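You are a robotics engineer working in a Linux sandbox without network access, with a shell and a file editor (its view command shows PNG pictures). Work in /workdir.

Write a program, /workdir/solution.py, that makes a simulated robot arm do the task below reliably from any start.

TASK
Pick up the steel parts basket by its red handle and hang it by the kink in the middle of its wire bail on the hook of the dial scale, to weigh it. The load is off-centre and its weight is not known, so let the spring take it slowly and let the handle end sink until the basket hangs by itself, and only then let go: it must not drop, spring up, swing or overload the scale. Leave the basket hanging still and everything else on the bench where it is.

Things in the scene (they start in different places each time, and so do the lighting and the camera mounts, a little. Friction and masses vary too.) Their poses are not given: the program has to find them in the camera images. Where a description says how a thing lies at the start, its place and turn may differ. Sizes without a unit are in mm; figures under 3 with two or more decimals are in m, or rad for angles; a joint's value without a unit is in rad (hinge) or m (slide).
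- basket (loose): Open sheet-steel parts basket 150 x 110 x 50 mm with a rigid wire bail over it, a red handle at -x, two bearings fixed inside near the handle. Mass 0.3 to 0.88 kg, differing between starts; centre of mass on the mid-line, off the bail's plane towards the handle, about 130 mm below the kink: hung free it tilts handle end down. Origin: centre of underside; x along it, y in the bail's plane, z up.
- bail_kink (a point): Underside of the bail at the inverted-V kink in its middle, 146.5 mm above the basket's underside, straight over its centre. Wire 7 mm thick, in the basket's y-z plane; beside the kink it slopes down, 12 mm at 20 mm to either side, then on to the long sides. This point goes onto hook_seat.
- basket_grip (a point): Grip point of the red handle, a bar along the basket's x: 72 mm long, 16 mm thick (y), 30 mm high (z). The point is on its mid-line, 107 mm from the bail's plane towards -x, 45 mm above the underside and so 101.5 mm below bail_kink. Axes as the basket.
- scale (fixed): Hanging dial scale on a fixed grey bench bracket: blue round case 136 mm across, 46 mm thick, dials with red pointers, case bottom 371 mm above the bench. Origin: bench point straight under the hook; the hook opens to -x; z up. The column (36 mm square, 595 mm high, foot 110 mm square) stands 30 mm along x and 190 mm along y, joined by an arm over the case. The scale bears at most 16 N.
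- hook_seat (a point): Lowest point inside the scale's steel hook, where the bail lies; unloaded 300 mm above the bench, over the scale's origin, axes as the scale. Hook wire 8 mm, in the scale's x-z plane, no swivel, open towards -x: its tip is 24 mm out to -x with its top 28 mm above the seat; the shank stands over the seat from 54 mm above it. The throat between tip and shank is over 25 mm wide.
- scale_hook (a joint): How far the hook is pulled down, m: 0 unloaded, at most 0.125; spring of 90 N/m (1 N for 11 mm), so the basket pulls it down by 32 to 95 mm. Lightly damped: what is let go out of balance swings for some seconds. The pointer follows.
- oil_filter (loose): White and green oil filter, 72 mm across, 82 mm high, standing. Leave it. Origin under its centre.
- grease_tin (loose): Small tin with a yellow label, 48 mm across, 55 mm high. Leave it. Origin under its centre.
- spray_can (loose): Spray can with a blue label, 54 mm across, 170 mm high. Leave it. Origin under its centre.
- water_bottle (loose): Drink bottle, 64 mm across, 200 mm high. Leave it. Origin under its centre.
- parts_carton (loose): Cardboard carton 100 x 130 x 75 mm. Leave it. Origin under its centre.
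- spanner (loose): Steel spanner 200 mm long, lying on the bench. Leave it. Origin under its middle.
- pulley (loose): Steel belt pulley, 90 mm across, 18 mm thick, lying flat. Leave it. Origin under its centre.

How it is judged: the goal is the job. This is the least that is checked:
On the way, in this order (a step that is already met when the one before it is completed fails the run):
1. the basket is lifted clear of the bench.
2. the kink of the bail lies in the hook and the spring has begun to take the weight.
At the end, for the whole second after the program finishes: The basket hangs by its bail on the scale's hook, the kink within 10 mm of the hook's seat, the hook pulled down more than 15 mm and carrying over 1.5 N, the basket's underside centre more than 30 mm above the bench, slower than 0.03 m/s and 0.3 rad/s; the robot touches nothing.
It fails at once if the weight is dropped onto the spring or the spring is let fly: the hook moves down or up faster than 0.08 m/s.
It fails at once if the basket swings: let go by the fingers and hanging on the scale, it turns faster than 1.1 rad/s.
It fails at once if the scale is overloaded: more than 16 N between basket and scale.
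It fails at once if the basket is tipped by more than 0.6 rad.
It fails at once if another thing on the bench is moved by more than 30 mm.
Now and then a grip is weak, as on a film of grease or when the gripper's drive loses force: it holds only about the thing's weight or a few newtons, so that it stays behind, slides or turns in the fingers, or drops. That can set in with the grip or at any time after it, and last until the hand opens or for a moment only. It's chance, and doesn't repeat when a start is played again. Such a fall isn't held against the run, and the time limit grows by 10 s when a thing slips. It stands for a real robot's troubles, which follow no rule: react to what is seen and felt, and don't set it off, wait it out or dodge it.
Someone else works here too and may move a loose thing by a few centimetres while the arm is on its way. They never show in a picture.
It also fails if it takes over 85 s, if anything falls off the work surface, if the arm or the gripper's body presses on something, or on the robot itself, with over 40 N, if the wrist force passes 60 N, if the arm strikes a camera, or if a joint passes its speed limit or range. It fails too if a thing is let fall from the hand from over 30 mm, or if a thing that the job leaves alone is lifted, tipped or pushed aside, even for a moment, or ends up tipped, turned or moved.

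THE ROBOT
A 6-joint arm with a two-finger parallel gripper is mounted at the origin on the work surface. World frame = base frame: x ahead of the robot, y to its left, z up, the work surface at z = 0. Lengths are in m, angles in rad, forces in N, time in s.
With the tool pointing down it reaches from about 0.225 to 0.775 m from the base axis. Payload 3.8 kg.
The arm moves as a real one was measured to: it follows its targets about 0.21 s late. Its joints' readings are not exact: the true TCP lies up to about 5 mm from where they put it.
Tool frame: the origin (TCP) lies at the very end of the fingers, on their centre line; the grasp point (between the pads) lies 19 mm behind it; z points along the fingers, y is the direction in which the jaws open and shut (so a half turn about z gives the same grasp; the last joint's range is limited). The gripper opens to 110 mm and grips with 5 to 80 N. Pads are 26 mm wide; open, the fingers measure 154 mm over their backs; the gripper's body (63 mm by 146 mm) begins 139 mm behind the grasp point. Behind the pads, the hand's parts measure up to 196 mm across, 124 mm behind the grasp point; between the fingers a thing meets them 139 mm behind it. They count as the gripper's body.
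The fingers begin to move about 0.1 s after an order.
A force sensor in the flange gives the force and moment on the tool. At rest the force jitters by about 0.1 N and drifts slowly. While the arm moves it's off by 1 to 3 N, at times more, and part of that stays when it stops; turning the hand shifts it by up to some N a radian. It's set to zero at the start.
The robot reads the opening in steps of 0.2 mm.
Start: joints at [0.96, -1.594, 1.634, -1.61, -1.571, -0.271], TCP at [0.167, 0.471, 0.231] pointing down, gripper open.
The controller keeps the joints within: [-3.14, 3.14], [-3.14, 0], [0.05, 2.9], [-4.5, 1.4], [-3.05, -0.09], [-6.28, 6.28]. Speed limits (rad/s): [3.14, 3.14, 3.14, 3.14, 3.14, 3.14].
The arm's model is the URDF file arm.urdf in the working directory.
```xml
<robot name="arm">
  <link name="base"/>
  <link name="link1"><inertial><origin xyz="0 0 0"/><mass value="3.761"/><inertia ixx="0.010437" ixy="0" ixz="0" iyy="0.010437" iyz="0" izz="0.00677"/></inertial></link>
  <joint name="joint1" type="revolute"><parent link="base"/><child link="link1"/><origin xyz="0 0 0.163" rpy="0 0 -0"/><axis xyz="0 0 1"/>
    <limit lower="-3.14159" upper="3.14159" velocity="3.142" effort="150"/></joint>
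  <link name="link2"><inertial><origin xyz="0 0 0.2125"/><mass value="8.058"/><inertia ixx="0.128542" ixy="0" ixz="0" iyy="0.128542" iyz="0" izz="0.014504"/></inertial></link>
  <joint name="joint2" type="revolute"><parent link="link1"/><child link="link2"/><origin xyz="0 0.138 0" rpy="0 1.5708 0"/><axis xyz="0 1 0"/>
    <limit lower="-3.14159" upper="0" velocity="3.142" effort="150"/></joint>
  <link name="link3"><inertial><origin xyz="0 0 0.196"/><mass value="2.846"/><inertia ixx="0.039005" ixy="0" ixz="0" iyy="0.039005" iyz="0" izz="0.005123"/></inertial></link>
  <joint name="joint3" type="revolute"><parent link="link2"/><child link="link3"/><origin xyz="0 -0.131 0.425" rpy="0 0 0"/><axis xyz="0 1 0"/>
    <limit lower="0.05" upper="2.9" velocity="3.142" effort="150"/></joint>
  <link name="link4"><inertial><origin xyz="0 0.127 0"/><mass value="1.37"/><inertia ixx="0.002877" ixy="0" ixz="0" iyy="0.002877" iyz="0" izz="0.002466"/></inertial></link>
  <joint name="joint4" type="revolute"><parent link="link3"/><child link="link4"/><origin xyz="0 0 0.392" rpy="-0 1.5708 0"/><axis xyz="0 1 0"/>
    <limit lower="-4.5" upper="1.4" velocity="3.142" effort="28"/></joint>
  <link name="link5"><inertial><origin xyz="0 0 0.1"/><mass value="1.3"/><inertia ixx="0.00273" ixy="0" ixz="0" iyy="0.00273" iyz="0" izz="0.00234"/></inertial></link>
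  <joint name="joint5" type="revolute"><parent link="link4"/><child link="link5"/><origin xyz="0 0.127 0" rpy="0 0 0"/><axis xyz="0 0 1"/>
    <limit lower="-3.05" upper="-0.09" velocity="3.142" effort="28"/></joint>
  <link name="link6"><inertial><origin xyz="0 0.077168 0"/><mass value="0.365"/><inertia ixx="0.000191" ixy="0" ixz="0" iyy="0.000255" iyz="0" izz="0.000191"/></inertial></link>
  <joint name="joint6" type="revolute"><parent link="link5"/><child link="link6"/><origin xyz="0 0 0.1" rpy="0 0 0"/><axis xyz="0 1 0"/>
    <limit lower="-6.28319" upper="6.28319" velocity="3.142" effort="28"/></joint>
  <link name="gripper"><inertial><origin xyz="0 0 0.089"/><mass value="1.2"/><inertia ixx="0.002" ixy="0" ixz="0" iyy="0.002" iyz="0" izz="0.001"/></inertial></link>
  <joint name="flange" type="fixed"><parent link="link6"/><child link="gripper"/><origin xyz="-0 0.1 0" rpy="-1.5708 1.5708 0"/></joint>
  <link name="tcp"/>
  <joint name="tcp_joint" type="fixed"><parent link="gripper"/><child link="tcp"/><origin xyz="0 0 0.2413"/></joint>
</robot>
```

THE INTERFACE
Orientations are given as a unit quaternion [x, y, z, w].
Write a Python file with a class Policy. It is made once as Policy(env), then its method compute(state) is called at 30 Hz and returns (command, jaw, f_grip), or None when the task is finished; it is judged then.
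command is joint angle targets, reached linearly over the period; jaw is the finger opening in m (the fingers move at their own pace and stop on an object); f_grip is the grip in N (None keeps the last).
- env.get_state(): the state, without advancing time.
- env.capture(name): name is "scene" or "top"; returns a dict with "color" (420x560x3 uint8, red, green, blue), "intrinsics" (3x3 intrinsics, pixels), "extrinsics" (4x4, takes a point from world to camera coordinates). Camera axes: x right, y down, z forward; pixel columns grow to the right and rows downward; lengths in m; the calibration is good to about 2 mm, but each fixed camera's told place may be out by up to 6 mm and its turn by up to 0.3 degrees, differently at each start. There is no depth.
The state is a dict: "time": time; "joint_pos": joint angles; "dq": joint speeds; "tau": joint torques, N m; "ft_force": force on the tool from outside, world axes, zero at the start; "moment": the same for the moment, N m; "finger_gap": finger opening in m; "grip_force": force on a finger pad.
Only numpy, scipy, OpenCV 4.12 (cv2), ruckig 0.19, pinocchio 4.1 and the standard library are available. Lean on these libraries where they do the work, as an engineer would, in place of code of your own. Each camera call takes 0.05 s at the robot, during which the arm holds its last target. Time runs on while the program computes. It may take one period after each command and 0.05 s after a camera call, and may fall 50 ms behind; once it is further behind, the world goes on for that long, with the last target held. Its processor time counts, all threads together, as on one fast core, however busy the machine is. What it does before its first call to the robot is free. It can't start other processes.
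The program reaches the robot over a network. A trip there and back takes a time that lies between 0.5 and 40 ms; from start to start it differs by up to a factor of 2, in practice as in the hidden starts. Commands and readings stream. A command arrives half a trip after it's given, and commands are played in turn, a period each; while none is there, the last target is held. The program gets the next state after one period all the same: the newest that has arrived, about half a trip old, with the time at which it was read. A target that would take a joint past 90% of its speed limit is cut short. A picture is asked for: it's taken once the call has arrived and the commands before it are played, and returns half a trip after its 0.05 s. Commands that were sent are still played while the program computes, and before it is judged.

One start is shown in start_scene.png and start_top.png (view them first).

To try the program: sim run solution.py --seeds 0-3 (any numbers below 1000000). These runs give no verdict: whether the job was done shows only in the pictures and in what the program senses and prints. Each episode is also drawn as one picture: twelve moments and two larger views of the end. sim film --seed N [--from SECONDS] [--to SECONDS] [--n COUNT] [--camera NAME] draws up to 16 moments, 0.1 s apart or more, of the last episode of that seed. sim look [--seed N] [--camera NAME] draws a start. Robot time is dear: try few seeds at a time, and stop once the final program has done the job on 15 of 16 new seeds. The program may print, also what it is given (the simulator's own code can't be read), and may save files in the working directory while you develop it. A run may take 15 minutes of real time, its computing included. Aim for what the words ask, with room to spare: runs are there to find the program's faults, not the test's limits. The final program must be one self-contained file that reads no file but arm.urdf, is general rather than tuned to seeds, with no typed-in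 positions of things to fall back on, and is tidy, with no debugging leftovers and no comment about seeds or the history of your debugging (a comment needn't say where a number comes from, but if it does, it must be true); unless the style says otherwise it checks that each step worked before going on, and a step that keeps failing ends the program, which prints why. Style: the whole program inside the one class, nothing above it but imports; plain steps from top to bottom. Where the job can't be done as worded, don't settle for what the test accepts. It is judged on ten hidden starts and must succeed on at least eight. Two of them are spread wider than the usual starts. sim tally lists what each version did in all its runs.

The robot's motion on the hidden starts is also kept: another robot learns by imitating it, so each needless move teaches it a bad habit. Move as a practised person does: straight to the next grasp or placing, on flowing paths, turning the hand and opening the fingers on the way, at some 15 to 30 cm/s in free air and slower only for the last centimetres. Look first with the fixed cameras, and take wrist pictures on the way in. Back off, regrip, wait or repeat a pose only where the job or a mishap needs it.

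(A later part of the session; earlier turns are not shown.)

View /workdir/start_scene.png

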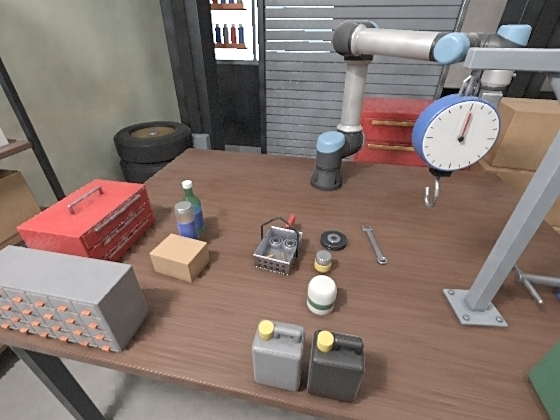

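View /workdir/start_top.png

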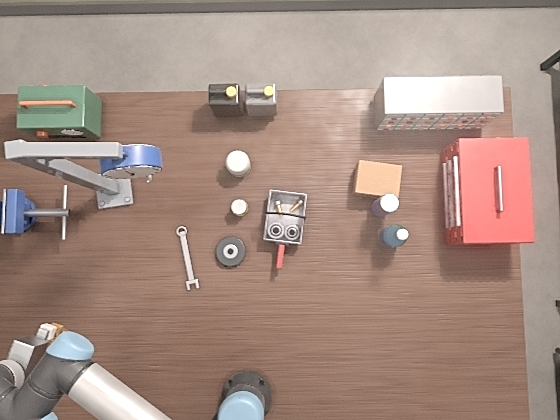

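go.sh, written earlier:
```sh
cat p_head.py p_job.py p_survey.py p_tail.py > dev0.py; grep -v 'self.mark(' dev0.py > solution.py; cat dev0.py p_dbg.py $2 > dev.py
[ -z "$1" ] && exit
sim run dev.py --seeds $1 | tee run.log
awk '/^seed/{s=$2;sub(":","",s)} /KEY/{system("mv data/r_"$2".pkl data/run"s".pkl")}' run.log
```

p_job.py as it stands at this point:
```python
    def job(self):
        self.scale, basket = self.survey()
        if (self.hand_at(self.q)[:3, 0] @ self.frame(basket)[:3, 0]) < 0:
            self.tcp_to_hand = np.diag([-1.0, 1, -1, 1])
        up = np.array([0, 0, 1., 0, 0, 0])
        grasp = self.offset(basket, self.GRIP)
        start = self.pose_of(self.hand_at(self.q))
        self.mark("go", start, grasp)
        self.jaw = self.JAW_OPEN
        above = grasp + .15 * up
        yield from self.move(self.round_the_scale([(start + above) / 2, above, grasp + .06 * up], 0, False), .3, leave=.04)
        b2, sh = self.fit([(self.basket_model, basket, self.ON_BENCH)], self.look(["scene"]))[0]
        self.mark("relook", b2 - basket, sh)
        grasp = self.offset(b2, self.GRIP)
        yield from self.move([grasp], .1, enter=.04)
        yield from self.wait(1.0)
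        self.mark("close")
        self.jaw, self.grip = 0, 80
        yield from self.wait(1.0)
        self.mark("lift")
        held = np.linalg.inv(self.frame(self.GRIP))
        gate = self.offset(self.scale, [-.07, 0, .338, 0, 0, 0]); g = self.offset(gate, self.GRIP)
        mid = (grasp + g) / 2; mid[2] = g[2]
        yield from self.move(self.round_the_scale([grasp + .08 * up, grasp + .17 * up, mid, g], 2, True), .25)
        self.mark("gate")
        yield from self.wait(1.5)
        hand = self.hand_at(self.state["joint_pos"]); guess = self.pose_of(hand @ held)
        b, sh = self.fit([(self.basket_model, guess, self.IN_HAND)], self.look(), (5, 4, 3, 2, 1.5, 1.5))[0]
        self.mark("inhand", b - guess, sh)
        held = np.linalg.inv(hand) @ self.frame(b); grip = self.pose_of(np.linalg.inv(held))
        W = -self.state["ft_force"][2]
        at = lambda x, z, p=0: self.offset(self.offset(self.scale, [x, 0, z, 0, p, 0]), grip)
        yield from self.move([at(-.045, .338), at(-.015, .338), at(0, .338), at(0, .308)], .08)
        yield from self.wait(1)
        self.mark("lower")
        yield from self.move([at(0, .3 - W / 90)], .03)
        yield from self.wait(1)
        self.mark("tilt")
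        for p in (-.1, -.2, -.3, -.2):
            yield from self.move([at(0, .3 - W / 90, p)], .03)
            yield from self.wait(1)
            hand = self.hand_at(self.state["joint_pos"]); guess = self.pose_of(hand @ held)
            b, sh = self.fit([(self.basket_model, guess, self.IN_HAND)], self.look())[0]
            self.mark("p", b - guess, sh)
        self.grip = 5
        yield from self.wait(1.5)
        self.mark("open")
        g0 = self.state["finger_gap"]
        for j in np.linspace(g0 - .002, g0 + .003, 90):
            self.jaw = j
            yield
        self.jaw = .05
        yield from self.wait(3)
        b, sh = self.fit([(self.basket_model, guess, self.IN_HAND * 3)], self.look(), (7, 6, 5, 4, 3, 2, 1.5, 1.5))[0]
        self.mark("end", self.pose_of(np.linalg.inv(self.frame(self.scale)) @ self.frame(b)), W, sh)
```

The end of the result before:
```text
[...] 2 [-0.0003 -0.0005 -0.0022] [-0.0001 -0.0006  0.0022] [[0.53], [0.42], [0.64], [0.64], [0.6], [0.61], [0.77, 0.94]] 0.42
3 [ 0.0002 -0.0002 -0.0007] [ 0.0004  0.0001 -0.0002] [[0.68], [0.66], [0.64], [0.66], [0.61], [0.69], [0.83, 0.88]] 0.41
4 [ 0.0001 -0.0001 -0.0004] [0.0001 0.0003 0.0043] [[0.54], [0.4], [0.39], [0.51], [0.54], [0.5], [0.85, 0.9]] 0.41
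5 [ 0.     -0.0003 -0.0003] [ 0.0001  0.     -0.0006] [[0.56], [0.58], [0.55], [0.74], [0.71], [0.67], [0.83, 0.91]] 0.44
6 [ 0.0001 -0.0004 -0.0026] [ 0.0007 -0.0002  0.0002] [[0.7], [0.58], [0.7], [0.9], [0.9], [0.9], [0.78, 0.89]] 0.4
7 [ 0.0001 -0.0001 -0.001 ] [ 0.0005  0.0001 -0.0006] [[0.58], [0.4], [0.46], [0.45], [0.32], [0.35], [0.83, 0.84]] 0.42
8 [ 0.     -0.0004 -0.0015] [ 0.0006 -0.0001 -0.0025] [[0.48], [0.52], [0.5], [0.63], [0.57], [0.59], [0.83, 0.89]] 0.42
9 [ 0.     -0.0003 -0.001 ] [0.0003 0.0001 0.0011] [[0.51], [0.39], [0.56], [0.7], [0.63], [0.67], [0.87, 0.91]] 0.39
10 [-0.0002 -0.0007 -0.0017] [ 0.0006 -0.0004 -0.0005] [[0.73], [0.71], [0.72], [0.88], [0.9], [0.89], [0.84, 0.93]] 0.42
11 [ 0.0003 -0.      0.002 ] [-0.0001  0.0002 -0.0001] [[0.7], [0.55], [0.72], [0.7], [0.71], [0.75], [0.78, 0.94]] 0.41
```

```bash
cd /workdir; cat > pl.py <<'E'
import pickle,sys,numpy as np,cv2
np.set_printoptions(precision=3,suppress=True,linewidth=190)
def load(seed):
    L=[];P=[]
    with open(f'data/run{seed}.pkl','rb') as f:
        while True:
            try:l,m,p,sc,fix=pickle.load(f)
            except EOFError:break
            L+=l;P+=p
    return {k:np.array([x[k] for x in L]) for k in L[0]},m,P,sc,fix
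def chans(D,sc):
    c,s=np.cos(sc[3]),np.sin(sc[3]);R=np.array([[c,-s,0],[s,c,0],[0,0,1]]);H=D['hand']
    return dict(F=D['ft_force']@R,M=D['moment']@R,z_pitch=np.c_[H[:,2,3],-np.arcsin(H[:,2,0])],gap=np.clip(D['finger_gap'],0,.02)[:,None],gripF=D['grip_force'][:,None],tau456=D['tau'][:,3:])
if __name__=="__main__":
    D,m,P,sc,_=load(sys.argv[1]);t=D['time'];a,b=(float(sys.argv[2]),float(sys.argv[3])) if len(sys.argv)>2 else (0,t[-1]);k=(t>=a)&(t<=b);out=[]
    for n,Y in chans(D,sc).items():
        h=380 if n in'FM' else 150;W=1600;im=np.full((h,W,3),255,np.uint8);Y=Y[k];lo,hi=Y.min()-1e-6,Y.max()+1e-6
        X=lambda x:60+(x-a)/(b-a)*(W-70);Yp=lambda y:h-12-(y-lo)/(hi-lo)*(h-24)
        st=10**np.floor(np.log10((hi-lo)/1.5))
        for y in np.arange(np.ceil(lo/st)*st,hi,st):cv2.line(im,(60,int(Yp(y))),(W,int(Yp(y))),(220,)*3);cv2.putText(im,"%.3g"%round(y,6),(2,int(Yp(y))+4),0,.4,(0,0,0))
        for x in range(int(a)+1,int(b)+1):cv2.putText(im,str(x),(int(X(x))-4,h-2),0,.35,(0,0,0))
        for x,nm in m:cv2.line(im,(int(X(x)),0),(int(X(x)),h),(200,200,160));cv2.putText(im,nm,(int(X(x)),10),0,.4,(0,0,0))
        for y,c in zip(Y.T,[(0,0,255),(0,160,0),(255,0,0)]):cv2.polylines(im,[np.c_[X(t[k]),Yp(y)].astype(np.int32)],False,c,1,cv2.LINE_AA)
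        cv2.putText(im,n,(70,28),0,.6,(0,0,0));out.append(im)
    cv2.imwrite('pics/pl.png',np.vstack(out))
E
bash go.sh 3; python3 pl.py 3; ls pics
```

View /workdir/pics/pl.png

```text
seed 3: ran (33.45 s, 0.15 s of it while the program computed)
  peaks (forces smoothed over 0.04 s; joint_speed as a share of its limit): {'wrist_N': 24.14, 'joint_speed': 0.45}; upsets: ['basket was moved 25 mm at 2.8 s']
  printed:
    KEY 11537502
    0.00 go [ 0.1666  0.4714  0.2311 -1.9106 -0.     -0.    ] [ 0.4623 -0.1583  0.045  -0.4689 -0.      0.    ]
    3.42 relook [ 0.0011  0.0038 -0.     -0.0746  0.      0.    ] 0.17523319995211017
    5.38 close
    6.38 lift
    8.65 gate
    10.15 inhand [ 0.0033  0.0031 -0.0032  0.0398  0.0122  0.007 ] 0.20964403037472645
    12.77 lower
    16.33 tilt
    18.27 p [-0.002   0.0025  0.0036  0.0151  0.0002 -0.0045] 0.2518035029581874
    20.32 p [-0.0013  0.0016  0.0008  0.004  -0.0108  0.0033] 0.2469712111406418
    22.37 p [ 0.0044  0.0025 -0.0012  0.0075  0.0367 -0.0033] 0.19619962932394128
    24.42 p [ 0.0021  0.0026 -0.008   0.0038  0.041   0.0011] 0.3057025316612956
    26.03 open
    32.03 end [-0.0033 -0.0002  0.2509  0.0076 -0.1691 -0.0292] 5.661614838539967 0.6442744539520004
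seed 3 drawn, picture: /workdir/pics/film_13_3.png
1 run
all_scene.png
all_top.png
film_13_3.png
fit.png
look_1.png
look_2.png
look_3.png
look_4.png
pl.png
z1.png
z2.png
```

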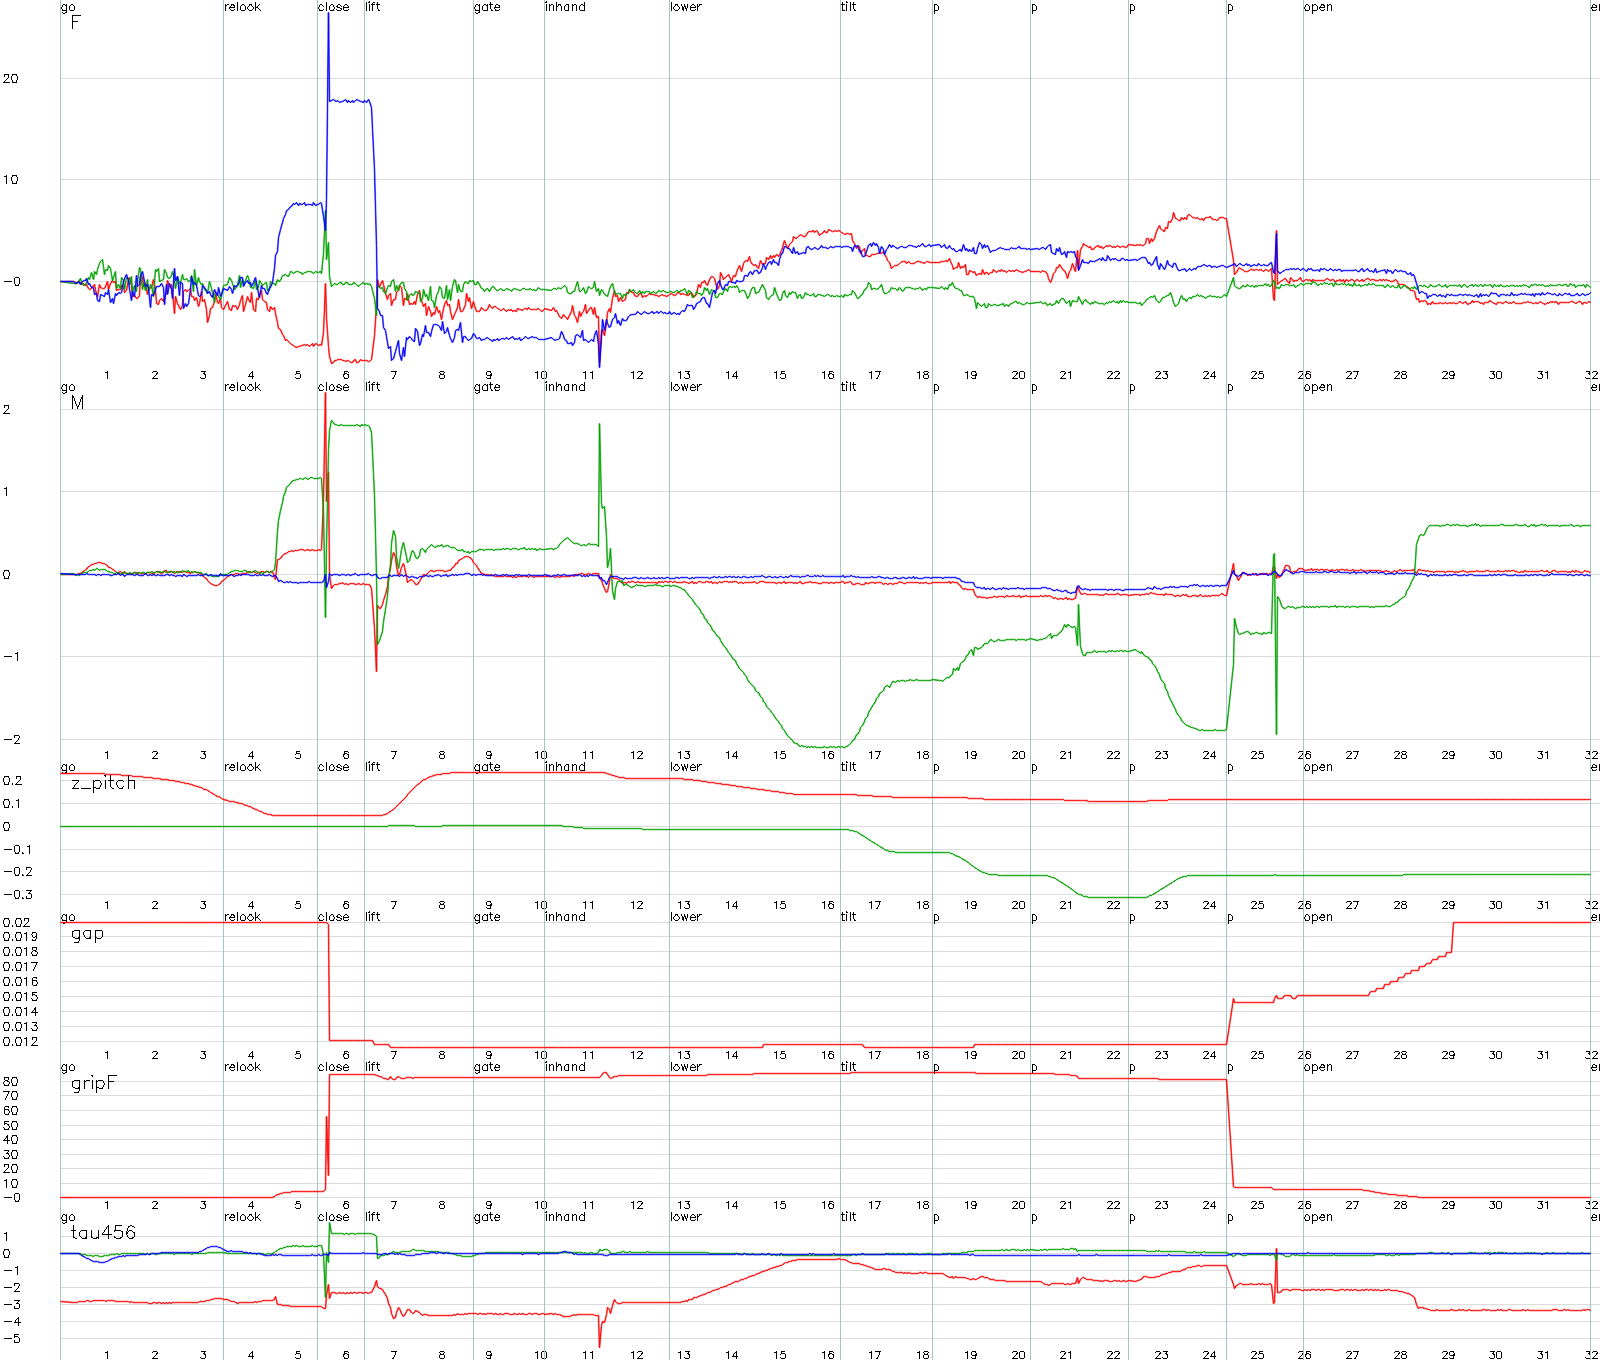

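```bash
cd /workdir; python3 - <<'E'
s=open('p_job.py').read()
s=s.replace("""        grasp = self.offset(b2""","""        if sh < .6:
            b2, sh = self.locate(self.basket_model, [basket], self.look(), .054, .3)
            self.mark("relook2", b2 - basket, sh)
        grasp = self.offset(b2""").replace("self.move([grasp], .1","self.move([grasp + .05 * up, grasp + .04 * up, grasp], .1")
open('p_job.py','w').write(s)
E
bash go.sh 3-4; python3 pl.py 3
```

View /workdir/pics/pl.png

```text
seed 3: ran (33.45 s, 0.24 s of it while the program computed)
  peaks (forces smoothed over 0.04 s; joint_speed as a share of its limit): {'wrist_N': 5.81, 'joint_speed': 0.45}; upsets: ['basket was moved 25 mm at 2.8 s']
  printed:
    KEY 11537502
    0.00 go [ 0.1666  0.4714  0.2311 -1.9106 -0.     -0.    ] [ 0.4623 -0.1583  0.045  -0.4689 -0.      0.    ]
    3.46 relook [-0.0001  0.003  -0.     -0.0765  0.      0.    ] 0.16909158085623094
    3.46 relook2 [-0.0127  0.0215  0.     -0.0022 -0.      0.    ] 0.6712703495571293
    5.68 close
    6.68 lift
    8.88 gate
    10.38 inhand [ 0.0007 -0.0013 -0.0016  0.0135  0.0102  0.0074] 0.6322413078386565
    13.00 lower
    16.47 tilt
    18.37 p [-0.0015 -0.0005  0.001  -0.0051 -0.0116 -0.0001] 0.5918027661805926
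    20.38 p [-0.0015 -0.0005  0.0009 -0.0015 -0.0144 -0.0035] 0.6234465052298521
    22.40 p [-0.0014 -0.0007  0.0009 -0.0045 -0.0139 -0.0007] 0.6134756595247759
    24.42 p [-0.0014 -0.0007  0.001  -0.0018 -0.0148 -0.0028] 0.6256820054922427
    26.03 open
    32.03 end [-0.0015 -0.0009  0.2503 -0.0139 -0.1885 -0.0058] 5.364613144453573 0.6348274775238882
seed 4: ran (34.53 s, 0.22 s of it while the program computed)
  peaks (forces smoothed over 0.04 s; joint_speed as a share of its limit): {'wrist_N': 7.07, 'joint_speed': 0.43}
  printed:
    KEY 11105878
    0.00 go [ 0.1666  0.4714  0.2311 -1.9106 -0.     -0.    ] [ 0.5019 -0.1929  0.045  -0.4787  0.     -0.    ]
    3.66 relook [ 0.0001 -0.     -0.      0.0032  0.     -0.    ] 0.8888874974250793
    5.62 close
    6.62 lift
    9.78 gate
    11.28 inhand [ 0.0053  0.001  -0.0026  0.005   0.0257 -0.004 ] 0.6043684442330679
    13.87 lower
    17.40 tilt
    19.33 p [-0.0015  0.0004  0.0011  0.0023 -0.0197 -0.0009] 0.6329825678598869
    21.38 p [-0.0019  0.0002  0.001  -0.0012 -0.0242  0.0034] 0.5549506689468211
    23.44 p [-0.0026  0.0004  0.0002 -0.0011 -0.0272  0.002 ] 0.627473018169403
    25.49 p [-0.0019  0.0003  0.0008  0.0017 -0.0243  0.0024] 0.5496421906550557
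    27.12 open
    33.12 end [-0.0021  0.0001  0.2383  0.0201 -0.1862  0.0029] 5.536659095769279 0.6243346625358916
seed 3 drawn, picture: /workdir/pics/film_15_3.png
seed 4 drawn, picture: /workdir/pics/film_15_4.png
2 run
```

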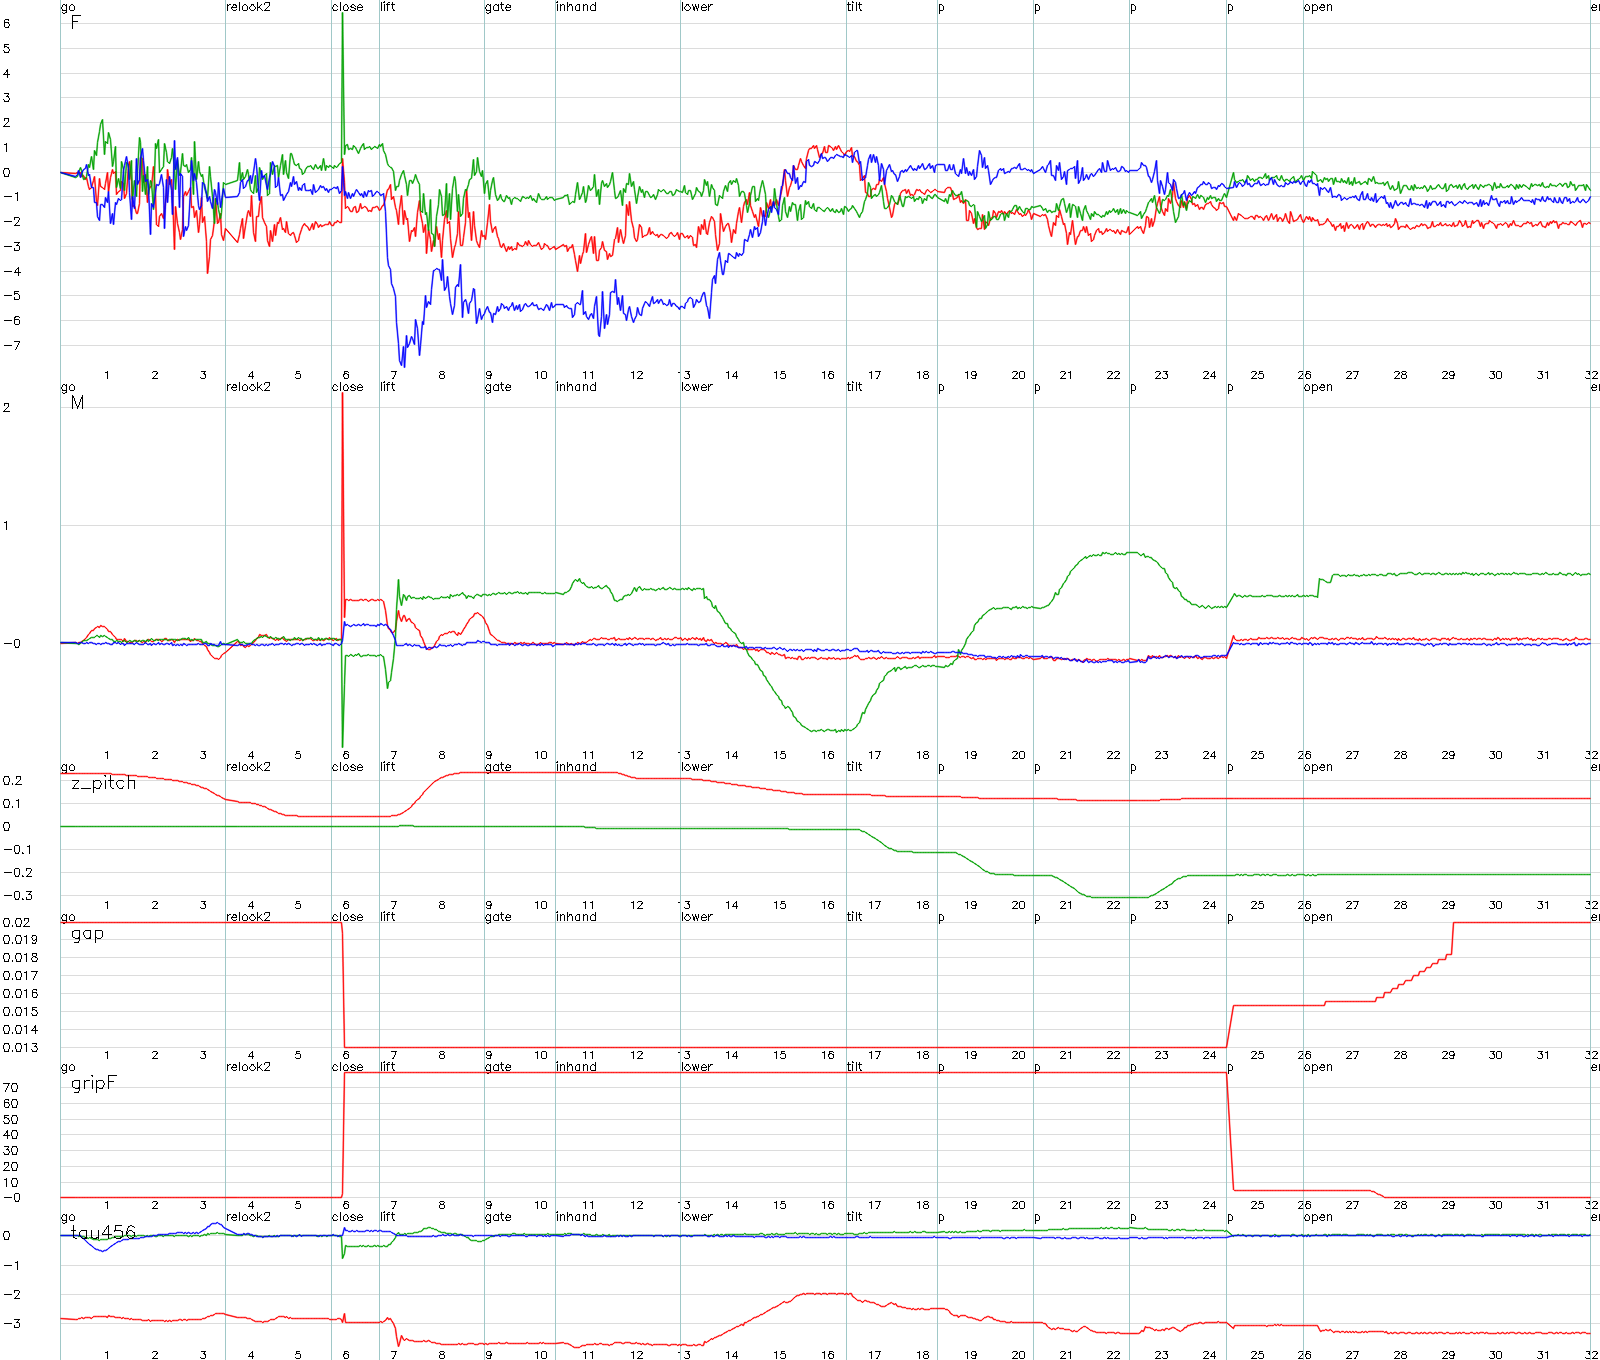

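```bash
cd /workdir; cat > an.py <<'E'
from pl import *
import pinocchio as pin
M=pin.buildModelFromUrdf('arm.urdf');d=M.createData();fid=M.getFrameId('gripper')
def ext(D):
    W=[];T=[]
    for q,tau in zip(D['joint_pos'],D['tau']):
        e=pin.computeGeneralizedGravity(M,d,q)-tau;J=pin.computeFrameJacobian(M,d,q,fid,pin.LOCAL_WORLD_ALIGNED);T.append(e);W.append(np.linalg.solve(J.T,e))
    return np.array(T),np.array(W)
if __name__=="__main__":
  for s in sys.argv[1:]:
    D,m,P,sc,_=load(s);t=D['time'];C=chans(D,sc);T,W=ext(D);c,s=np.cos(sc[3]),np.sin(sc[3]);R=np.array([[c,-s,0],[s,c,0],[0,0,1]])
    for x,n in m:
        if n in('relook','relook2','gate'):continue
        k=(t>x-.5)&(t<=x+.01)
        print(n.ljust(7),'F',C['F'][k].mean(0).round(2),'M',C['M'][k].mean(0),'tF',(W[k,:3].mean(0)@R).round(2),'tM',W[k,3:].mean(0)@R,'T',T[k].mean(0).round(2),C['z_pitch'][k].mean(0))
    print('sd',C['M'][k].std(0),T[k].std(0),W[k].std(0))
E
python3 an.py 3 4
python3 - <<'E'
s=open('/workdir/pl.py').read()
s=s.replace("    return dict(F=","    import an;T,W=an.ext(D)\n    return dict(F=").replace("tau456=D['tau'][:,3:]","T=np.clip(W[:,:3]@R,-11,8)").replace("380 if n in'FM' else 150","340 if n in'FMT' else 110")
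open('/workdir/pl.py','w').write(s)
E
python3 pl.py 4
```

View /workdir/pics/pl.png

View /workdir/pics/film_15_4.png

```text
go      F [0. 0. 0.] M [-0.007  0.001  0.005] tF [-0.03 -0.05 -0.04] tM [-0.009  0.004 -0.001] T [ 0.    0.01  0.04  0.02 -0.    0.  ] [ 0.231 -0.   ]
close   F [-2.16  0.22 -0.71] M [ 0.03   0.034 -0.011] tF [-0.09  0.02 -0.09] tM [0.002 0.001 0.002] T [-0.    0.03  0.06  0.02 -0.   -0.  ] [0.045 0.   ]
lift    F [-1.48  0.98 -0.85] M [ 0.365 -0.107  0.153] tF [ 0.29  1.02 -0.32] tM [ 0.251 -0.094  0.161] T [ 0.66  0.17  0.32  0.14  0.36 -0.16] [0.045 0.   ]
inhand  F [-3.02 -1.08 -5.45] M [-0.003  0.425 -0.016] tF [-0.08 -0.01 -4.65] tM [-0.001  0.388 -0.003] T [ 0.    2.45  2.68  0.86 -0.05  0.  ] [0.236 0.002]
lower   F [-2.56 -0.79 -5.34] M [ 0.036  0.459 -0.011] tF [-0.07  0.   -4.68] tM [ 0.014  0.399 -0.005] T [ 0.    2.81  2.71  0.88 -0.02  0.  ] [ 0.206 -0.009]
tilt    F [ 0.91 -1.54  0.6 ] M [-0.133 -0.744 -0.06 ] tF [ 2.46 -0.55  0.71] tM [-0.092 -0.54  -0.051] T [-0.56 -0.37 -1.4  -0.86 -0.08  0.05] [ 0.14  -0.011]
p       F [-0.77 -1.05  0.2 ] M [-0.122 -0.197 -0.081] tF [ 1.56 -0.62  0.7 ] tM [-0.092 -0.348 -0.067] T [-0.52 -0.38 -1.04 -0.58 -0.11  0.06] [ 0.129 -0.111]
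p       F [-1.68 -1.48  0.12] M [-0.128  0.302 -0.113] tF [ 0.75 -0.69  0.73] tM [-0.092 -0.16  -0.085] T [-0.5  -0.37 -0.71 -0.32 -0.15  0.07] [ 0.12  -0.211]
p       F [-2.39 -1.6   0.12] M [-0.142  0.759 -0.158] tF [ 0.   -0.81  0.74] tM [-0.095 -0.015 -0.118] T [-0.52 -0.36 -0.39 -0.12 -0.2   0.08] [ 0.113 -0.311]
p       F [-1.35 -1.06 -0.55] M [-0.126  0.305 -0.111] tF [ 0.76 -0.69  0.75] tM [-0.093 -0.156 -0.087] T [-0.5  -0.37 -0.71 -0.32 -0.15  0.07] [ 0.12  -0.211]
open    F [-1.88 -0.28 -0.45] M [ 0.037  0.399 -0.004] tF [0.34 0.01 0.74] tM [ 0.008 -0.099  0.001] T [-0.03 -0.4  -0.53 -0.21  0.02  0.  ] [ 0.12  -0.211]
end     F [-2.08 -0.57 -1.16] M [ 0.033  0.586 -0.01 ] tF [-0.08 -0.02 -0.05] tM [0.004 0.03  0.002] T [-0.    0.04  0.07  0.04 -0.   -0.  ] [ 0.12 -0.21]
sd [0.007 0.006 0.007] [0.007 0.01  0.01  0.011 0.009 0.01 ] [0.033 0.028 0.032 0.01  0.014 0.011]
go      F [0. 0. 0.] M [ 0.002 -0.002  0.01 ] tF [-0.01 -0.08 -0.02] tM [-0.011  0.019 -0.006] T [-0.01  0.01  0.04  0.03  0.01  0.01] [ 0.231 -0.   ]
close   F [5.44 0.7  0.48] M [ 0.038 -0.151  0.016] tF [-0.08  0.01 -0.07] tM [ 0.004  0.005 -0.002] T [-0.    0.03  0.06  0.02 -0.    0.  ] [ 0.045 -0.   ]
lift    F [5.52 1.83 0.41] M [ 0.486 -0.2    0.227] tF [ 0.08  1.33 -0.25] tM [ 0.334 -0.029  0.208] T [ 0.92  0.18  0.34  0.17  0.45 -0.21] [0.045 0.   ]
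inhand  F [ 5.51  0.75 -5.54] M [0.014 0.311 0.029] tF [-0.04 -0.05 -5.75] tM [-0.019  0.487 -0.002] T [-0.    3.27  3.25  1.    0.25  0.  ] [0.236 0.002]
lower   F [ 5.59  1.47 -4.69] M [0.019 0.438 0.023] tF [-0.05 -0.04 -5.77] tM [-0.023  0.526 -0.003] T [-0.    3.58  3.32  1.06  0.25  0.  ] [ 0.206 -0.024]
tilt    F [8.8  1.7  0.49] M [ 0.161 -0.93   0.071] tF [ 2.98  0.49 -0.2 ] tM [ 0.082 -0.518  0.043] T [-0.91  0.23 -0.97 -0.75 -0.29 -0.04] [ 0.137 -0.026]
p       F [7.31 1.09 0.58] M [ 0.152 -0.318  0.105] tF [ 1.99  0.55 -0.15] tM [ 0.079 -0.271  0.065] T [-0.49  0.21 -0.63 -0.43 -0.12 -0.06] [ 0.126 -0.126]
p       F [6.2  1.76 1.12] M [0.165 0.218 0.123] tF [ 1.17  0.56 -0.14] tM [ 0.076 -0.071  0.083] T [-0.15  0.22 -0.34 -0.19  0.03 -0.06] [ 0.117 -0.226]
p       F [5.33 1.67 0.95] M [0.167 0.704 0.157] tF [ 0.44  0.65 -0.11] tM [0.076 0.101 0.105] T [ 0.18  0.22 -0.09  0.01  0.18 -0.07] [ 0.109 -0.326]
p       F [6.92 1.78 0.23] M [0.162 0.171 0.121] tF [ 1.31  0.55 -0.11] tM [ 0.066 -0.078  0.078] T [-0.22  0.22 -0.38 -0.2   0.01 -0.06] [ 0.117 -0.226]
open    F [5.47 1.57 0.43] M [0.079 0.502 0.058] tF [-0.31  0.09 -0.09] tM [0.023 0.102 0.022] T [ 0.18  0.08  0.17  0.1   0.1  -0.02] [ 0.117 -0.226]
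end     F [5.54 1.5  0.2 ] M [0.047 0.417 0.033] tF [-0.05 -0.05 -0.06] tM [-0.003  0.028 -0.001] T [-0.    0.05  0.07  0.04  0.01  0.  ] [ 0.117 -0.226]
sd [0.006 0.005 0.005] [0.01  0.008 0.012 0.011 0.01  0.008] [0.029 0.034 0.04  0.013 0.015 0.009]
```

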